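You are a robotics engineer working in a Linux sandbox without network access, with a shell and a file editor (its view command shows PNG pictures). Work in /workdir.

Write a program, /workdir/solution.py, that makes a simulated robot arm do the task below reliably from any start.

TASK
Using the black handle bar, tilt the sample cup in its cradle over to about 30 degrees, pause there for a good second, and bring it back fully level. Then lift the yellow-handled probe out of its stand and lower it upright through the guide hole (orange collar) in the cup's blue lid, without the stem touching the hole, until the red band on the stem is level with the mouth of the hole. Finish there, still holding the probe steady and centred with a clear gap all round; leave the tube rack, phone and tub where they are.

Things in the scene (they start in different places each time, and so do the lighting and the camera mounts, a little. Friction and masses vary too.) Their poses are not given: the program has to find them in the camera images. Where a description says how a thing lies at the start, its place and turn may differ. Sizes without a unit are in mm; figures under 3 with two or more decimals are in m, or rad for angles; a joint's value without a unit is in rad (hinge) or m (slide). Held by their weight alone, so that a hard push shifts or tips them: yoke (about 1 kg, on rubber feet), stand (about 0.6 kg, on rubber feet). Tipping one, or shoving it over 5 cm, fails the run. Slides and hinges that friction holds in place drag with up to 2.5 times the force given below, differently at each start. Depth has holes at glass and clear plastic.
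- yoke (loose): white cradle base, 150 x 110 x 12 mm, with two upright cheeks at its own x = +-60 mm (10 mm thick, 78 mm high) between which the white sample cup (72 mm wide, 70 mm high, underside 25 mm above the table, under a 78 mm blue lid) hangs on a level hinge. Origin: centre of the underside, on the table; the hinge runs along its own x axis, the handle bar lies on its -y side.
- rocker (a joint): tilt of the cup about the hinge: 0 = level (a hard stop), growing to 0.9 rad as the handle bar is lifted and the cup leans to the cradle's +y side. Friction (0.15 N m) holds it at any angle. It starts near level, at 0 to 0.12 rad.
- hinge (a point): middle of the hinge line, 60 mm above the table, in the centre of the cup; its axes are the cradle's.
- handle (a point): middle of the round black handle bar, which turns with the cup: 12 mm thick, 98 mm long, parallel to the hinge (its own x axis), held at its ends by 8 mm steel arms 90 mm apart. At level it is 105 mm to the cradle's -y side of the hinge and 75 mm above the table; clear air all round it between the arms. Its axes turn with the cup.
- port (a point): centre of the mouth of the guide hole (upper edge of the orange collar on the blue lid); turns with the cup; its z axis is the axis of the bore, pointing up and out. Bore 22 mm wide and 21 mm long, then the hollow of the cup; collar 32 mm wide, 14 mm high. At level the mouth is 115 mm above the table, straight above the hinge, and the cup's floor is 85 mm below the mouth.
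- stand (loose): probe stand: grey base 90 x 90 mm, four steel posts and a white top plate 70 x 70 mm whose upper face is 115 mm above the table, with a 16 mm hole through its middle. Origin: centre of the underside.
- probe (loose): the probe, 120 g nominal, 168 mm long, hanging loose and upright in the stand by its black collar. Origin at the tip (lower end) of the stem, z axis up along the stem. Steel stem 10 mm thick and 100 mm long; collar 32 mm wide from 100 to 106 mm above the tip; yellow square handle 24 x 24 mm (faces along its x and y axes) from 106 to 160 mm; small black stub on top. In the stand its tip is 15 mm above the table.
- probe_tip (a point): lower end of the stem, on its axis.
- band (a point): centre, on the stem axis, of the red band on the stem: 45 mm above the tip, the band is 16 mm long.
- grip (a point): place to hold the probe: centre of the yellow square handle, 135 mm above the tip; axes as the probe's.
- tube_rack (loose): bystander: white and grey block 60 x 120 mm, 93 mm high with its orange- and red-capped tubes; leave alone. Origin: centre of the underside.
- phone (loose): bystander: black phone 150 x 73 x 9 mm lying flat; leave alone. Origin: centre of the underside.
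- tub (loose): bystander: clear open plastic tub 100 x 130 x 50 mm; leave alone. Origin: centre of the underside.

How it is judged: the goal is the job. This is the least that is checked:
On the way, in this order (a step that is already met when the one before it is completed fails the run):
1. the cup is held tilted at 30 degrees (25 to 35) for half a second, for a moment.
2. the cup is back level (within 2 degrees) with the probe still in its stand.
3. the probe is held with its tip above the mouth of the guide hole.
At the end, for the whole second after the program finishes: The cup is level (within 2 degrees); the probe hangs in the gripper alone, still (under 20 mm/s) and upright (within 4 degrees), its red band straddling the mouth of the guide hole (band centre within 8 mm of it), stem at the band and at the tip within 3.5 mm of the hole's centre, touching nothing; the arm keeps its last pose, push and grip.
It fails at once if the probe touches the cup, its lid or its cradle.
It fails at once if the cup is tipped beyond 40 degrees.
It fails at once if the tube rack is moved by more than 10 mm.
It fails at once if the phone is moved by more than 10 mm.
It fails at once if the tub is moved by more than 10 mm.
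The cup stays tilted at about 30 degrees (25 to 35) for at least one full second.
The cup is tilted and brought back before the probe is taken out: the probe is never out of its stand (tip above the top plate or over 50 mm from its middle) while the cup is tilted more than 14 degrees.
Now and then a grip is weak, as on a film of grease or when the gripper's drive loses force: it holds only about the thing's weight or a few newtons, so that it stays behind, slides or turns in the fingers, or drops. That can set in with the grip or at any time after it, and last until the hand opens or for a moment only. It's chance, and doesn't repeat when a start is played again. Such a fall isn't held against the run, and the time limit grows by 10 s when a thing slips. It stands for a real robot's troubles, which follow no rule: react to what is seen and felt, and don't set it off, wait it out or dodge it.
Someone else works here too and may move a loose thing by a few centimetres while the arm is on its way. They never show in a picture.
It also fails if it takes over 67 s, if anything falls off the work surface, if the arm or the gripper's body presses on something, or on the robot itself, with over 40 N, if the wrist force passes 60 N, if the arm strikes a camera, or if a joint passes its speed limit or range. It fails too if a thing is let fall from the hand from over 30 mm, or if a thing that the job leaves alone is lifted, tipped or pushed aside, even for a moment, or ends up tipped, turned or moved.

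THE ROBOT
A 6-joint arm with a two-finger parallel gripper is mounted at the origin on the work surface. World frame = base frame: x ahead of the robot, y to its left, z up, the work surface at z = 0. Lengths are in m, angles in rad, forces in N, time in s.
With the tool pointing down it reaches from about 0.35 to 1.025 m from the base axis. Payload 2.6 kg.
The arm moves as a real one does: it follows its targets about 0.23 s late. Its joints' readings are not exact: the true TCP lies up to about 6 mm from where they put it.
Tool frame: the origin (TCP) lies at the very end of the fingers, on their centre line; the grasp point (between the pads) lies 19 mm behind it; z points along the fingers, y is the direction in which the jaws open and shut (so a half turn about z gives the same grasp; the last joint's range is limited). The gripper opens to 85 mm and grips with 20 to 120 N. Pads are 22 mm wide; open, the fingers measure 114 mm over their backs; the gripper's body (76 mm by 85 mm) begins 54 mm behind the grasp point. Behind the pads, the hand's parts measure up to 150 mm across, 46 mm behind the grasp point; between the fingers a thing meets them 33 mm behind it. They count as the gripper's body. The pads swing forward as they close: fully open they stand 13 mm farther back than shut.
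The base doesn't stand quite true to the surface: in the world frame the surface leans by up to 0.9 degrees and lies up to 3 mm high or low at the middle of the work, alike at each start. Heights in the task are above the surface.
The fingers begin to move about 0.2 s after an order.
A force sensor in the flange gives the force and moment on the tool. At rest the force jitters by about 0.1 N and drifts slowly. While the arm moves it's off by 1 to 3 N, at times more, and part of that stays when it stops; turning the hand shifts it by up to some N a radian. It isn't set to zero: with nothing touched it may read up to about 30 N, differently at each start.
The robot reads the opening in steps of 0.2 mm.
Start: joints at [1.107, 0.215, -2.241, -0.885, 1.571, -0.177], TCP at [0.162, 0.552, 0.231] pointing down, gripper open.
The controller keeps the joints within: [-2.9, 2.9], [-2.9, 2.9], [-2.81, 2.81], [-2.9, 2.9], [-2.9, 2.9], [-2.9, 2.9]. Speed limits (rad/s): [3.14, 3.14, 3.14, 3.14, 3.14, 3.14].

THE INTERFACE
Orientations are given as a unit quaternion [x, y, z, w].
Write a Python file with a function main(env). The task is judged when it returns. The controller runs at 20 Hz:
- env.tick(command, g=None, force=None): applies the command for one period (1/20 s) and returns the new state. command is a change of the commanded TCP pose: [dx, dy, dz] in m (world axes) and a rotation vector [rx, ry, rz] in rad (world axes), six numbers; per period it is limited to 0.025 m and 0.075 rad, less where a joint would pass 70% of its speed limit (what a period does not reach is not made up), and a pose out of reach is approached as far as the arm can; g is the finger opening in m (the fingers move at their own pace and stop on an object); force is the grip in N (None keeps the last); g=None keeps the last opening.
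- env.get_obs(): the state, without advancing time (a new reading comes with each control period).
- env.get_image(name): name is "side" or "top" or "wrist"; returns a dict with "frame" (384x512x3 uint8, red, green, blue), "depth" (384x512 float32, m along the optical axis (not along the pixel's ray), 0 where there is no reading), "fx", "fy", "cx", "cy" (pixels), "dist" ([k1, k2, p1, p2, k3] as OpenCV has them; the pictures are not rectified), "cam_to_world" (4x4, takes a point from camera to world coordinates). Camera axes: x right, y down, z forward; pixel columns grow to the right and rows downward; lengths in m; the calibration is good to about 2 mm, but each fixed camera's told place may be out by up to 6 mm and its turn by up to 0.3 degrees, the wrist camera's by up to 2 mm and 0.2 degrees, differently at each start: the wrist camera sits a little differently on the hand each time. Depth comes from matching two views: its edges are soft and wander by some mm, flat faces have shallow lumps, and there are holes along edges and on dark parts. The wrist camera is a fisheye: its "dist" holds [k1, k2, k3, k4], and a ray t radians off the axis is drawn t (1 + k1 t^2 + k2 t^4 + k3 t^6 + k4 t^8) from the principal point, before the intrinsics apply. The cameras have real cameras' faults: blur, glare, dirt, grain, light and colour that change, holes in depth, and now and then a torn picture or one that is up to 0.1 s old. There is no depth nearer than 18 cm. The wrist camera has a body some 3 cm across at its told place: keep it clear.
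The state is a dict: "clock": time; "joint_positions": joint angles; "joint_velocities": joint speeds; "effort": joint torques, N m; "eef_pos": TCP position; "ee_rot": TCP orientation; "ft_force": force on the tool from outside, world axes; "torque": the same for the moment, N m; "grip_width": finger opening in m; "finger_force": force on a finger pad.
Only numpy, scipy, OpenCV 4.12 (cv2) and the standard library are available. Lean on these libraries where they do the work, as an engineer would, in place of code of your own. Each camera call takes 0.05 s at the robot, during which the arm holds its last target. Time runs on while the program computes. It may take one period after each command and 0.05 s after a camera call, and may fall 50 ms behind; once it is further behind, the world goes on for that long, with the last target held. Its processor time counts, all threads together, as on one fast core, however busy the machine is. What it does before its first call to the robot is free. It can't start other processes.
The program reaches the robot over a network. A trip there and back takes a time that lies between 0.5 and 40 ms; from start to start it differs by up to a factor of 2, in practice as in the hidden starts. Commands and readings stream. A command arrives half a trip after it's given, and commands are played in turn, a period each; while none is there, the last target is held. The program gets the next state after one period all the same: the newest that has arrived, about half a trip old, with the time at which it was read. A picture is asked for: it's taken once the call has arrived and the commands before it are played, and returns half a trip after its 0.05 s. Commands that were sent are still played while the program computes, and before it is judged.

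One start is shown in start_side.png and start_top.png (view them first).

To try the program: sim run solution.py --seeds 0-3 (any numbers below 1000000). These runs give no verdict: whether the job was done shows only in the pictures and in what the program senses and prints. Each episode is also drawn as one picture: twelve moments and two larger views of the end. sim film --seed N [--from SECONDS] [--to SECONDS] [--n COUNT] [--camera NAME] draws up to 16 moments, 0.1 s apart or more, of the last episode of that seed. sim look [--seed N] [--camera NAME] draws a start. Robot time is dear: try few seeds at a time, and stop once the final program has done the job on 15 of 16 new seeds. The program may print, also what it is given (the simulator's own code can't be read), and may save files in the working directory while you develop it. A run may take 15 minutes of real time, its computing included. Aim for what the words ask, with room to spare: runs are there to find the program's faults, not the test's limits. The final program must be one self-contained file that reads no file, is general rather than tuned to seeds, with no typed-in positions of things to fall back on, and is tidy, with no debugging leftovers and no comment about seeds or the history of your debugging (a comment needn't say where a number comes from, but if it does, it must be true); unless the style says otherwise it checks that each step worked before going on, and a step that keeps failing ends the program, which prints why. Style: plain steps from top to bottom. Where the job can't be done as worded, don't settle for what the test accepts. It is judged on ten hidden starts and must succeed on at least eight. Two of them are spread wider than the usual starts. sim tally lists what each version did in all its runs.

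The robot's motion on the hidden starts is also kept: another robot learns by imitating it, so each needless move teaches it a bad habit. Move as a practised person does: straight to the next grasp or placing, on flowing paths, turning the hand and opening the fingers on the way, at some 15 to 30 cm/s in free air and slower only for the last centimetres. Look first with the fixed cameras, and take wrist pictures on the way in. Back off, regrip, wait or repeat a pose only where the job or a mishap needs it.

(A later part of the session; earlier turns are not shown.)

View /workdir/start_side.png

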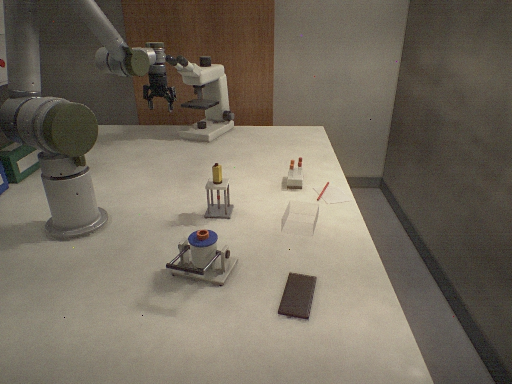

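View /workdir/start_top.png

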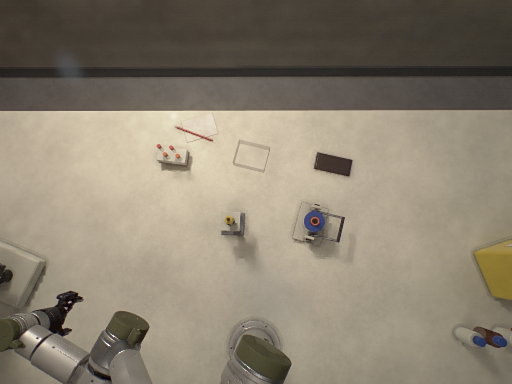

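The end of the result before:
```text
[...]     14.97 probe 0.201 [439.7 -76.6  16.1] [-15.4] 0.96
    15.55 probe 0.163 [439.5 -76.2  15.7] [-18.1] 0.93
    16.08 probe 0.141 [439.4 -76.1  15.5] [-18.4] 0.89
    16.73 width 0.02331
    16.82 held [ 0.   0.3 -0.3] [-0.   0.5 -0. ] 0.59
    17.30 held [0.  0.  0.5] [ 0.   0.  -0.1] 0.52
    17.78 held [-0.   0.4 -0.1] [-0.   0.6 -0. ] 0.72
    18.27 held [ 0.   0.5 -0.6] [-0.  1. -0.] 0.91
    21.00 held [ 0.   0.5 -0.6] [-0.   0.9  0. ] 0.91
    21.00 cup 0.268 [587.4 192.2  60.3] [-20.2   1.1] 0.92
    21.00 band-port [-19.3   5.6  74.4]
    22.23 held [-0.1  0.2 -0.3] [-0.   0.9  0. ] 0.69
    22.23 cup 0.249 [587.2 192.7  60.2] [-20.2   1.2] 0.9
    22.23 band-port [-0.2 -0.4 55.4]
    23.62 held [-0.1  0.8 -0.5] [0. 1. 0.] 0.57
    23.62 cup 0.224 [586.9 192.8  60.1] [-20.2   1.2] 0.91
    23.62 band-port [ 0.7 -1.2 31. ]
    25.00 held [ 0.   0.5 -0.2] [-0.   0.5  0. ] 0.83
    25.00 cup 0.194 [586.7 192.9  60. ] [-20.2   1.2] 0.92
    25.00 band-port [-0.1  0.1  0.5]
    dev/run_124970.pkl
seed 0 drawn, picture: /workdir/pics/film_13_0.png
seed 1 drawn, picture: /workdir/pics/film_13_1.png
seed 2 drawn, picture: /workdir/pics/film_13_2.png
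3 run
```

View /workdir/pics/film_13_0.png

```bash
cd /workdir; mkdir -p dev/r1; cp dev/run_* dev/r1; cat > dev/m.py <<'E'
import pickle,sys,cv2,numpy as np
L=pickle.load(open(sys.argv[1],'rb'));t0,t1=(float(x) for x in sys.argv[2:4]);ims=[]
for n,i,o in L['img']:
    if t0<=o['clock']<=t1:
        im=cv2.resize(i['frame'][...,::-1],(400,300));cv2.putText(im,'%.2f'%o['clock'],(5,20),0,.6,(0,255,255),2);ims.append(im)
while len(ims)%4: ims.append(ims[0]*0)
cv2.imwrite('dev/a.png',np.vstack([np.hstack(ims[i:i+4]) for i in range(0,len(ims),4)]))
E
cat > dev/f.py <<'E'
import pickle,sys,numpy as np
np.set_printoptions(suppress=True,precision=1,linewidth=170,floatmode='fixed')
L=pickle.load(open(sys.argv[1],'rb'));t0,t1=(float(x) for x in sys.argv[2:4]);f0=None;p=np.array([.162,.552,.231])
for k,(c,g,o) in enumerate(L['obs']):
    p=p+c[:3]
    if t0<=o['clock']<=t1 and k%int(sys.argv[4])==0:
        if f0 is None: f0=o['ft_force'];m0=o['torque']
        print('%.2f'%o['clock'],p*1e3,(o['eef_pos']-p)*1e3,'F',o['ft_force']-f0,'M',(o['torque']-m0)*10,'%.1f %.1f'%(o['grip_width']*1e3,o['finger_force']))
E
python3 dev/m.py dev/run_122332.pkl 2 26.1; python3 dev/f.py dev/run_122332.pkl 4.9 13.3 3; echo; python3 dev/f.py dev/run_124423.pkl 5.7 13.6 3;echo;  python3 dev/f.py dev/run_124970.pkl 4.9 12.6 3
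```

View /workdir/dev/a.png

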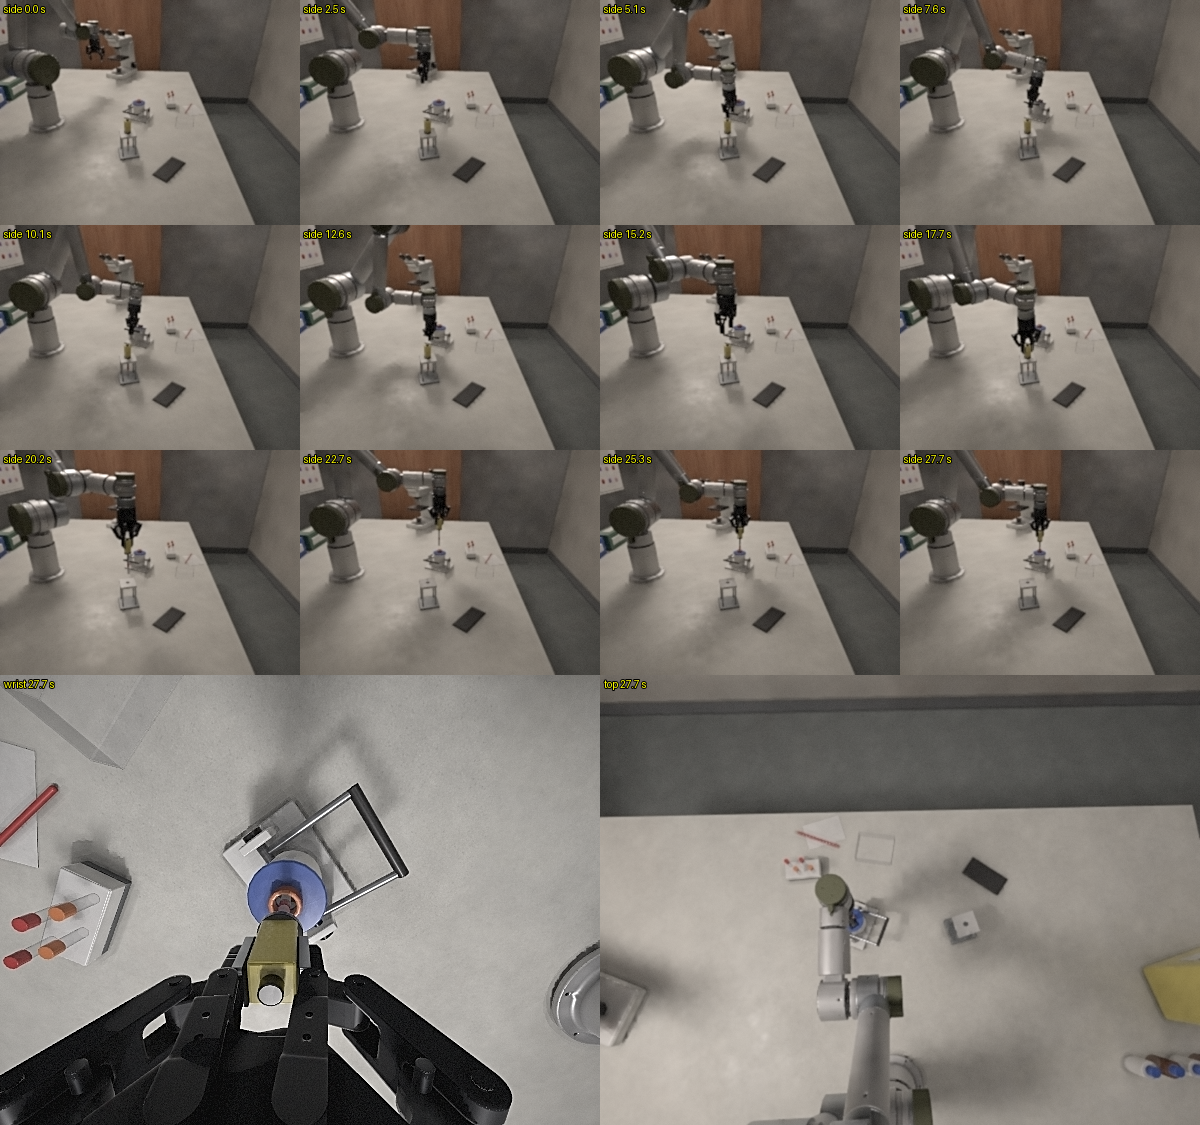

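```text
4.99 [479.0  24.3  54.3] [ 0.5 -0.8  4.0] F [0.0 0.0 0.0] M [0.0 0.0 0.0] 50.0 0.0
5.22 [478.9  24.6  53.4] [ 0.2 -0.8  1.5] F [-0.6 -0.3  0.6] M [-0.4  0.1 -0.1] 50.0 0.0
5.38 [478.7  25.5  51.0] [ 0.8 -1.4  3.9] F [-0.5  0.6  0.4] M [-0.3  0.2 -0.0] 50.0 0.0
5.53 [478.4  26.3  48.8] [ 0.8 -1.6  4.3] F [-0.2 -0.5  0.3] M [-0.8  0.1 -0.1] 48.7 0.0
5.67 [478.4  26.4  48.5] [ 0.3 -1.1  1.9] F [ 0.2 -0.2  0.2] M [-1.1  0.3 -0.2] 26.8 0.0
5.83 [478.4  26.4  48.5] [-0.2 -1.5  0.5] F [-3.0 -1.9  1.9] M [-4.7  5.3  1.7] 10.9 29.1
6.07 [478.4  26.3  48.9] [-0.1 -1.3 -0.0] F [-3.7 -4.3  2.5] M [-9.6  7.2  1.6] 10.9 29.2
6.22 [478.3  26.1  52.3] [ 0.0 -1.1 -3.4] F [-3.8 -4.6  2.1] M [-9.9  7.1  1.6] 10.9 29.2
6.37 [478.1  25.8  59.0] [ -0.9  -0.6 -10.1] F [ 3.3 -1.3  1.0] M [-2.4 -5.9 -0.2] 10.9 29.1
6.52 [478.1  25.9  66.8] [ -3.5  -0.4 -14.9] F [-0.4 -1.4 -3.2] M [-1.8 -2.1 -1.2] 10.9 29.1
6.67 [478.3  26.5  74.6] [ -3.8  -1.2 -16.1] F [ 0.2 -1.4 -2.7] M [-1.8 -1.7 -0.9] 10.9 29.2
6.82 [478.8  27.7  82.4] [ -4.3  -2.0 -16.5] F [-0.2 -2.2 -2.7] M [-1.3 -2.6 -0.8] 10.9 29.2
6.97 [479.5  29.4  90.0] [ -4.8  -3.0 -16.6] F [-0.3 -2.2 -2.1] M [-0.4 -3.9 -0.5] 10.9 29.2
7.12 [480.5  31.6  97.5] [ -5.3  -4.0 -16.6] F [ 0.0 -1.4 -1.3] M [ 1.0 -5.1 -0.1] 10.9 29.3
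7.27 [481.6  34.3 104.8] [ -5.9  -5.1 -16.5] F [-0.2 -1.3 -1.2] M [ 2.1 -5.8  0.2] 10.9 29.3
7.42 [482.6  36.4 109.8] [ -6.0  -5.1 -14.5] F [-1.5 -2.7 -1.0] M [ 2.2 -5.1  0.2] 10.9 29.4
7.57 [483.0  37.3 111.8] [ -5.4  -3.6 -10.0] F [-0.9 -2.1 -1.1] M [ 3.2 -4.5 -0.1] 10.9 29.4
7.72 [483.0  37.3 111.8] [-4.6 -1.6 -5.8] F [-0.3 -1.4 -1.9] M [ 5.1 -5.9  0.2] 10.9 29.5
7.87 [483.0  37.3 111.8] [-3.7 -0.7 -3.6] F [-0.9 -0.0 -2.5] M [ 9.0 -5.4 -0.4] 10.9 29.3
8.02 [483.0  37.3 111.8] [-2.0 -0.2 -1.8] F [-1.2  0.3 -4.1] M [10.9 -5.4  0.6] 10.9 29.2
8.33 [483.0  37.3 111.8] [-0.5 -0.1 -0.2] F [-1.4  0.1 -4.8] M [11.8 -5.1  1.3] 10.9 29.2
8.48 [483.0  37.3 111.8] [-0.3 -0.2  0.0] F [-1.2  0.6 -5.3] M [12.1 -5.1  1.5] 10.9 29.3
8.63 [483.0  37.3 111.8] [-0.1 -0.2  0.2] F [-1.2  0.7 -6.0] M [12.3 -5.2  1.5] 10.9 29.3
8.78 [483.0  37.3 111.8] [-0.0 -0.2  0.2] F [-1.0  1.0 -5.9] M [12.5 -5.3  1.6] 10.9 29.3
8.93 [483.0  37.3 111.8] [ 0.0 -0.2  0.3] F [-1.3  1.0 -6.0] M [12.6 -5.4  1.6] 10.9 29.3
9.08 [483.0  37.3 111.8] [ 0.1 -0.2  0.3] F [-1.5  0.9 -5.9] M [12.6 -5.3  1.6] 10.9 29.3
9.23 [483.0  37.3 111.8] [ 0.1 -0.2  0.3] F [-1.3  0.9 -5.9] M [12.7 -5.2  1.6] 10.9 29.3
9.38 [482.6  36.4 109.9] [0.5 0.7 2.3] F [-1.0  1.1 -6.0] M [12.7 -5.4  1.6] 10.9 29.3
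9.53 [481.7  34.3 104.8] [3.3 3.1 8.5] F [-1.1  0.8 -6.1] M [11.4 -2.8  1.8] 10.9 29.8
9.68 [480.5  31.6  97.6] [ 5.2  5.1 14.8] F [-0.3  0.1 -6.9] M [ 9.8 -3.3  2.4] 10.9 29.7
9.83 [479.5  29.4  90.1] [ 5.4  4.3 16.9] F [-5.2  1.0  1.5] M [ 3.6  8.2 -0.9] 10.9 30.4
9.98 [478.8  27.7  82.6] [ 5.2  2.6 17.5] F [-6.9 -0.9  2.3] M [-0.9 10.5 -0.1] 10.9 30.8
10.13 [478.3  26.5  74.9] [ 5.1  1.0 17.8] F [-5.2 -2.3  2.6] M [-3.7 10.8  0.9] 10.9 31.2
10.28 [478.1  25.9  68.1] [ 5.1 -0.5 16.9] F [-5.9 -3.7  3.5] M [-5.7 10.6  1.9] 10.9 31.5
10.43 [478.0  25.7  64.2] [ 4.8 -1.9 13.2] F [-4.8 -4.0  2.8] M [-7.2  9.7  2.6] 10.9 31.7
10.58 [478.0  25.7  63.0] [ 4.6 -2.8  8.7] F [-4.6 -4.2  3.3] M [-7.7  8.9  2.8] 10.9 31.7
10.73 [478.0  25.6  62.0] [ 4.5 -3.2  6.6] F [-4.9 -4.4  2.7] M [-8.2  9.5  2.9] 10.9 31.7
10.88 [478.0  25.6  61.1] [ 4.7 -2.9  6.2] F [-4.5 -3.2  2.8] M [-7.2  8.8  2.9] 10.9 31.5
11.03 [478.0  25.7  60.2] [ 4.7 -3.0  6.1] F [-4.6 -4.0  1.9] M [-8.1  9.6  2.7] 10.9 31.5
11.18 [478.0  25.7  59.3] [ 4.7 -3.1  6.0] F [-5.4 -4.2  1.6] M [-8.6 10.3  2.8] 10.9 31.5
11.33 [478.0  25.7  58.4] [ 4.9 -2.9  6.0] F [-5.2 -3.7  1.5] M [-7.7  9.4  2.8] 10.9 31.4
11.48 [478.1  25.7  57.5] [ 4.8 -3.0  6.0] F [-4.8 -3.7  1.3] M [-8.0  9.6  2.8] 10.9 31.4
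11.63 [478.1  25.8  56.5] [ 4.8 -3.1  5.9] F [-5.1 -4.0  2.9] M [-8.3  9.9  2.9] 10.9 31.4
11.78 [478.1  25.8  55.8] [ 4.8 -3.2  5.7] F [-4.1 -4.3  2.1] M [-8.7 10.0  2.8] 10.9 31.4
11.93 [478.1  25.8  55.4] [ 4.8 -3.3  5.1] F [-3.8 -4.1  2.2] M [-8.8  9.9  2.8] 10.9 31.4
12.08 [478.1  25.8  55.3] [ 4.9 -3.0  4.5] F [-4.0 -3.6  1.8] M [-7.8  8.9  2.8] 10.9 31.3
12.23 [478.1  25.8  55.3] [ 4.9 -3.0  4.2] F [-4.1 -3.4  1.7] M [-8.0  9.1  2.8] 10.9 31.3
12.47 [478.1  25.8  55.3] [ 4.9 -3.0  4.2] F [-4.6 -3.2  2.0] M [-8.1  9.3  2.9] 10.9 31.3
12.62 [478.1  25.8  55.3] [ 5.0 -2.9  4.2] F [-3.5 -3.1  1.4] M [-5.9  4.7  0.2] 12.4 1.7
12.78 [478.1  25.8  55.3] [ 4.3 -0.9  3.5] F [ 0.2  0.7 -0.4] M [ 0.0 -0.1 -0.0] 34.2 0.0
13.01 [478.0  25.8  65.6] [ 1.2 -0.5 -9.1] F [ 0.4 -0.4  0.1] M [-0.2 -0.1 -0.1] 59.9 0.0
13.25 [477.8  25.6  91.3] [ -0.4  -0.3 -25.3] F [-1.0  0.3 -1.2] M [-0.3  0.4 -0.0] 59.9 0.0

5.83 [ 587.1 -257.8   64.2] [1.1 0.1 2.1] F [0.0 0.0 0.0] M [0.0 0.0 0.0] 50.0 0.0
6.07 [ 586.7 -257.6   64.4] [ 0.6 -0.5  0.4] F [-0.1  0.1  0.1] M [ 0.0 -0.0 -0.0] 50.0 0.0
6.22 [ 586.3 -257.3   64.5] [ 1.0 -0.8  0.2] F [-0.6  0.3  0.0] M [ 0.0  0.0 -0.0] 47.5 0.0
6.37 [ 586.1 -257.2   64.6] [ 1.1 -0.9  0.1] F [-0.9  0.1 -0.6] M [-0.0  0.1 -0.0] 25.5 0.0
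6.52 [ 586.1 -257.2   64.6] [ 1.1 -1.3  0.4] F [-1.2 -2.7  1.8] M [-4.4  3.0  1.3] 10.9 29.3
6.75 [ 586.1 -257.2   65.7] [ 0.8 -1.2 -0.7] F [ 1.3 -3.2  1.4] M [-6.3 -1.9  1.5] 10.9 29.4
6.90 [ 585.9 -256.8   70.0] [-0.1 -1.3 -5.0] F [ 1.2 -0.8 -3.1] M [-1.2 -1.3  0.9] 10.9 29.1
7.05 [ 585.5 -255.9   77.2] [-0.5 -2.3 -9.3] F [-0.5  0.6 -4.9] M [2.8 2.6 0.3] 10.9 29.1
7.20 [ 585.0 -254.5   84.7] [  0.0  -3.1 -11.5] F [-1.9  0.3 -4.1] M [2.9 2.5 0.2] 10.9 29.2
7.35 [ 584.3 -252.5   92.1] [  0.6  -3.9 -12.2] F [-2.3 -0.2 -3.7] M [4.0 2.9 0.2] 10.9 29.2
7.50 [ 583.4 -250.1   99.3] [  1.1  -4.7 -12.3] F [-1.7  0.9 -2.9] M [5.3 3.2 0.3] 10.9 29.2
7.65 [ 582.4 -247.3  106.0] [  1.6  -5.3 -11.7] F [-2.0  0.4 -3.5] M [6.7 3.5 0.2] 10.9 29.2
7.80 [ 581.8 -245.5  109.9] [ 1.5 -4.5 -8.8] F [-2.4  1.2 -2.3] M [7.3 3.8 0.1] 10.9 29.2
7.95 [ 581.6 -245.1  110.9] [ 0.9 -2.6 -4.6] F [-0.9  0.9 -2.0] M [ 7.2  3.8 -0.1] 10.9 29.3
8.10 [ 581.6 -245.1  110.9] [ 0.3 -1.2 -1.7] F [-2.3  1.6 -2.7] M [8.3 4.0 0.0] 10.9 29.2
8.25 [ 581.6 -245.1  110.9] [ 0.2 -0.6 -0.4] F [-2.5  2.6 -3.9] M [9.7 4.0 0.4] 10.9 29.2
8.40 [ 581.6 -245.1  110.9] [ 0.2 -0.3  0.1] F [-1.9  2.2 -3.9] M [10.2  3.9  0.4] 10.9 29.2
8.71 [ 581.6 -245.1  110.9] [ 0.2 -0.2  0.3] F [-2.3  2.2 -4.1] M [10.5  3.8  0.5] 10.9 29.2
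8.86 [ 581.6 -245.1  110.9] [ 0.1 -0.2  0.3] F [-2.4  2.4 -4.1] M [10.5  3.7  0.6] 10.9 29.2
9.01 [ 581.6 -245.1  110.9] [ 0.1 -0.2  0.3] F [-2.3  2.5 -4.0] M [10.6  3.6  0.6] 10.9 29.2
9.16 [ 581.6 -245.1  110.9] [ 0.1 -0.2  0.3] F [-2.1  2.4 -4.0] M [10.6  3.6  0.7] 10.9 29.2
9.31 [ 581.6 -245.1  110.9] [ 0.1 -0.2  0.3] F [-2.1  2.6 -4.0] M [10.7  3.6  0.6] 10.9 29.2
9.46 [ 581.6 -245.1  110.9] [ 0.1 -0.2  0.3] F [-2.0  2.5 -4.3] M [10.7  3.5  0.6] 10.9 29.2
9.61 [ 581.7 -245.2  110.6] [ 0.1 -0.1  0.7] F [-2.1  2.6 -3.9] M [10.7  3.6  0.7] 10.9 29.2
9.76 [ 582.2 -246.6  107.6] [-0.4  1.3  3.7] F [-2.2  2.5 -3.9] M [10.7  3.5  0.7] 10.9 29.2
9.91 [ 583.1 -249.3  101.5] [-1.6  3.5  7.7] F [-0.2 -1.1  8.6] M [-6.8 -4.4  1.3] 10.9 29.9
10.06 [ 584.1 -251.9   94.2] [-1.8  4.5 11.3] F [ 2.6 -1.6  9.2] M [-8.7 -6.4  2.5] 10.9 30.1
10.21 [ 584.8 -254.0   86.7] [-1.5  3.9 12.6] F [ 2.7 -3.6  8.4] M [-8.4 -6.8  2.3] 10.9 30.1
10.36 [ 585.4 -255.6   79.1] [-1.0  3.0 13.1] F [ 4.3 -3.3  8.0] M [-8.6 -8.2  2.6] 10.9 30.2
10.51 [ 585.8 -256.6   71.4] [-1.0  2.0 12.9] F [ 3.4 -4.2  6.7] M [-8.2 -6.5  1.5] 10.9 30.1
10.66 [ 586.1 -257.1   65.6] [-0.9  1.1 10.7] F [ 2.6 -4.6  6.7] M [-8.0 -6.2  0.9] 10.9 30.0
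10.81 [ 586.1 -257.3   62.7] [-0.7  0.5  6.8] F [ 2.7 -3.5  5.0] M [-7.2 -6.1  0.7] 10.9 30.0
10.96 [ 586.2 -257.3   61.8] [-0.8  0.3  3.1] F [ 2.9 -3.5  5.5] M [-6.7 -6.0  0.6] 10.9 30.0
11.11 [ 586.2 -257.3   60.8] [-0.9  0.3  1.6] F [ 2.6 -3.9  4.5] M [-7.2 -5.5  0.4] 10.9 30.0
11.26 [ 586.2 -257.3   59.9] [-1.1  0.4  1.0] F [ 2.6 -4.6  4.8] M [-7.6 -5.2  0.1] 10.9 29.9
11.41 [ 586.2 -257.3   59.0] [-1.1  0.4  0.8] F [ 2.8 -4.4  4.7] M [-7.6 -5.1  0.1] 10.9 29.9
11.56 [ 586.2 -257.3   58.1] [-1.2  0.4  0.7] F [ 2.5 -4.4  4.8] M [-7.7 -5.1  0.2] 10.9 29.9
11.71 [ 586.2 -257.2   57.2] [-1.2  0.4  0.7] F [ 2.3 -5.1  4.2] M [-7.8 -4.8 -0.0] 10.9 29.9
11.86 [ 586.2 -257.2   56.3] [-1.2  0.5  0.6] F [ 2.1 -5.2  4.8] M [-7.7 -4.9 -0.1] 10.9 29.9
12.01 [ 586.2 -257.2   55.4] [-1.2  0.5  0.6] F [ 2.9 -5.2  4.5] M [-7.7 -4.8 -0.0] 10.9 29.9
12.16 [ 586.2 -257.1   54.7] [-1.3  0.5  0.3] F [ 2.9 -4.7  4.4] M [-7.7 -4.7 -0.1] 10.9 29.9
12.31 [ 586.2 -257.1   54.4] [-1.1  0.5  0.3] F [-2.0 -1.9 11.4] M [-2.6  3.4  0.2] 10.9 30.5
12.46 [ 586.2 -257.1   54.4] [-1.1  0.3  0.0] F [-2.6 -2.6 12.3] M [-3.3  3.8  0.2] 10.9 30.5
12.61 [ 586.2 -257.1   54.4] [-1.0  0.2 -0.1] F [-2.5 -2.2 12.8] M [-3.5  3.8  0.3] 10.9 30.5
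12.83 [ 586.2 -257.1   54.4] [-1.0  0.2 -0.1] F [-2.7 -2.3 12.8] M [-3.7  3.7  0.3] 10.9 30.5
12.98 [ 586.2 -257.1   54.4] [-2.7  2.8 -3.0] F [ 0.0 -1.1 -1.8] M [-0.5  0.3 -0.2] 20.5 0.0
13.21 [ 586.2 -257.1   56.2] [-1.3  1.5 -3.4] F [-0.6 -0.1  0.5] M [-0.8 -0.2 -0.0] 54.0 0.0
13.36 [ 586.0 -257.2   71.6] [ -0.7   0.6 -17.2] F [ 0.3 -0.2 -0.6] M [-0.8 -0.2 -0.1] 59.9 0.0
13.58 [ 585.7 -257.3  102.4] [  1.2  -0.7 -30.6] F [-0.8 -0.5  0.3] M [-0.9 -0.4 -0.1] 59.9 0.0

5.04 [533.2 100.8  65.7] [2.1 0.4 6.4] F [0.0 0.0 0.0] M [0.0 0.0 0.0] 50.0 0.0
5.19 [532.3 100.6  62.1] [1.7 1.8 6.7] F [ 0.6  0.3 -0.0] M [-0.1  0.1 -0.1] 50.0 0.0
5.34 [532.1 100.5  61.2] [0.6 0.6 3.2] F [ 0.1  0.1 -0.0] M [-0.4  0.2 -0.1] 34.2 0.0
5.49 [532.1 100.5  61.2] [ 0.0 -0.5  0.8] F [-2.7  1.8  2.7] M [-3.9  5.9 -0.2] 11.7 3.7
5.64 [532.1 100.5  61.2] [ 0.1 -0.5  0.5] F [-1.3  0.3  1.6] M [-1.7  3.7 -0.0] 10.9 29.2
5.88 [532.1 100.6  63.5] [ 0.1 -0.5 -1.8] F [-1.8 -0.6  1.9] M [-2.6  4.5 -0.0] 10.9 29.2
6.03 [532.1 101.0  69.0] [-0.3 -1.0 -7.8] F [5.3 2.6 1.7] M [ 3.3 -7.3  0.1] 10.9 29.2
6.17 [532.3 101.8  76.7] [ -3.2  -2.8 -14.6] F [ 2.2  1.4 -1.6] M [ 2.5 -3.3 -1.1] 10.9 29.2
6.33 [532.7 103.2  84.3] [ -3.6  -3.9 -16.2] F [ 0.7 -0.5 -1.4] M [ 0.3 -1.7 -1.2] 10.9 29.3
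6.47 [533.3 105.1  91.8] [ -4.0  -5.0 -16.7] F [-0.1 -1.4 -0.8] M [-1.0 -0.4 -1.4] 10.9 29.4
6.62 [534.1 107.5  99.1] [ -4.4  -6.3 -16.7] F [-1.1 -2.7  0.6] M [-2.3  0.5 -1.5] 10.9 29.5
6.78 [535.0 110.3 105.9] [ -4.9  -7.3 -16.3] F [-1.2 -2.8  1.2] M [-3.4  1.7 -1.8] 10.9 29.6
6.92 [535.6 112.1 109.9] [ -4.7  -6.9 -13.2] F [-2.0 -3.7  3.1] M [-4.7  2.9 -2.4] 10.9 29.6
7.08 [535.8 112.6 110.9] [-3.9 -4.9 -8.2] F [-2.3 -3.4  1.8] M [-4.3  2.9 -2.7] 10.9 29.6
7.22 [535.8 112.6 110.9] [-3.4 -3.3 -4.9] F [-3.0 -3.0  2.4] M [-4.1  3.2 -3.1] 10.9 29.7
7.38 [535.8 112.6 110.9] [-2.0 -1.7 -2.5] F [-2.4 -1.1  1.4] M [-1.9  2.9 -2.7] 10.9 29.4
7.53 [535.8 112.6 110.9] [-1.2 -0.8 -1.2] F [-2.2 -1.5  0.5] M [-0.6  2.7 -2.5] 10.9 29.3
7.84 [535.8 112.6 110.9] [-0.4 -0.1 -0.1] F [-2.4 -0.7 -1.9] M [ 1.8  1.8 -2.0] 10.9 29.2
7.99 [535.8 112.6 110.9] [-0.2  0.0  0.0] F [-1.8 -0.3 -2.1] M [ 3.1  1.2 -1.9] 10.9 29.2
8.14 [535.8 112.6 110.9] [-0.1  0.0  0.1] F [-1.4  0.4 -2.2] M [ 4.3  0.7 -1.5] 10.9 29.1
8.29 [535.8 112.6 110.9] [-0.0  0.1  0.2] F [-1.0  0.9 -2.8] M [ 5.2  0.1 -1.4] 10.9 29.1
8.44 [535.8 112.6 110.9] [0.0 0.1 0.3] F [-0.4  0.8 -3.2] M [ 5.8 -0.4 -1.2] 10.9 29.1
8.59 [535.8 112.6 110.9] [0.1 0.1 0.3] F [-0.2  1.0 -3.7] M [ 6.5 -1.0 -1.0] 10.9 29.1
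8.74 [535.7 112.4 110.6] [0.2 0.2 0.7] F [-0.1  1.2 -3.9] M [ 7.0 -1.3 -0.8] 10.9 29.1
8.89 [535.3 111.0 107.6] [0.7 1.6 3.7] F [-0.1  1.2 -3.7] M [ 7.1 -1.4 -0.8] 10.9 29.1
9.04 [534.4 108.4 101.5] [ 3.7  4.8 10.9] F [-1.0  1.1 -3.8] M [ 5.2  0.8 -0.4] 10.9 29.2
9.19 [533.6 105.8  94.2] [ 4.9  6.4 16.5] F [-0.3  3.0 -2.6] M [ 5.3  2.5 -0.5] 10.9 29.5
9.34 [532.9 103.7  86.7] [ 4.7  5.2 17.7] F [-1.6  2.2  0.4] M [ 1.5  6.2 -0.9] 10.9 29.6
9.49 [532.4 102.2  79.1] [ 4.3  3.6 17.9] F [-4.3 -0.6  1.0] M [-2.0 10.1 -1.3] 10.9 29.8
9.64 [532.2 101.2  71.3] [ 4.4  2.1 18.2] F [-2.8 -2.0  1.4] M [-3.8  9.9 -0.0] 10.9 29.9
9.79 [532.1 100.7  65.5] [ 4.4  0.7 16.3] F [-4.0 -2.0  1.1] M [-5.1  9.7  0.7] 10.9 30.1
9.94 [532.1 100.5  62.6] [ 4.1 -0.5 12.0] F [-3.8 -2.1  0.5] M [-5.5  9.4  1.3] 10.9 30.1
10.09 [532.1 100.5  61.7] [ 4.0 -1.1  8.1] F [-2.5 -2.1  0.2] M [-5.2  9.0  1.8] 10.9 30.1
10.24 [532.1 100.5  60.8] [ 3.7 -1.1  6.1] F [-0.4 -4.1  0.6] M [-7.9  2.9  1.7] 10.9 29.9
10.39 [532.1 100.5  59.9] [ 2.6 -0.4  4.3] F [ 1.6 -2.0  1.2] M [-6.0 -1.7  0.6] 10.9 29.6
10.54 [532.1 100.5  59.0] [ 1.6 -0.1  3.2] F [ 3.2 -1.4  0.7] M [-4.1 -4.1 -0.1] 10.9 29.5
10.69 [532.1 100.6  58.1] [1.0 0.0 2.6] F [4.9 0.3 1.1] M [-2.6 -5.3 -0.6] 10.9 29.5
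10.84 [532.1 100.6  57.1] [0.6 0.1 2.3] F [ 3.9 -0.7  0.7] M [-1.2 -6.2 -1.0] 10.9 29.6
10.99 [532.2 100.6  56.2] [0.4 0.0 2.1] F [ 4.9 -0.1  0.6] M [-0.1 -6.5 -1.0] 10.9 29.6
11.14 [532.2 100.7  55.3] [ 0.2 -0.0  2.0] F [4.3 1.5 0.6] M [ 0.6 -6.6 -1.3] 10.9 29.6
11.29 [532.2 100.7  54.6] [ 0.2 -0.0  1.7] F [4.4 2.0 1.4] M [ 1.3 -6.6 -1.4] 10.9 29.6
11.44 [532.2 100.7  54.4] [ 0.1 -0.1  1.1] F [3.8 1.5 0.8] M [ 2.2 -6.7 -1.5] 10.9 29.6
11.59 [532.2 100.7  54.4] [ 0.0 -0.1  0.5] F [4.2 2.5 0.1] M [ 2.9 -6.4 -1.6] 10.9 29.6
11.74 [532.2 100.7  54.4] [ 0.0 -0.1  0.4] F [4.1 2.5 0.4] M [ 3.2 -6.1 -1.5] 10.9 29.6
11.97 [532.2 100.7  54.4] [ 0.0 -0.1  0.3] F [4.5 2.8 0.6] M [ 3.8 -5.6 -1.4] 10.9 29.6
12.12 [532.2 100.7  54.4] [-0.8 -0.7 -0.3] F [ 0.1 -0.2 -1.3] M [-1.7  0.8 -0.0] 19.2 0.0
12.36 [532.2 100.7  56.1] [-0.7 -0.8 -2.0] F [ 0.9  0.5 -0.1] M [-1.0  0.5  0.1] 54.0 0.0
12.51 [532.0 100.6  71.5] [ -0.5  -0.7 -17.4] F [ 0.9 -0.0 -0.3] M [-0.9  0.5  0.1] 59.9 0.0
```

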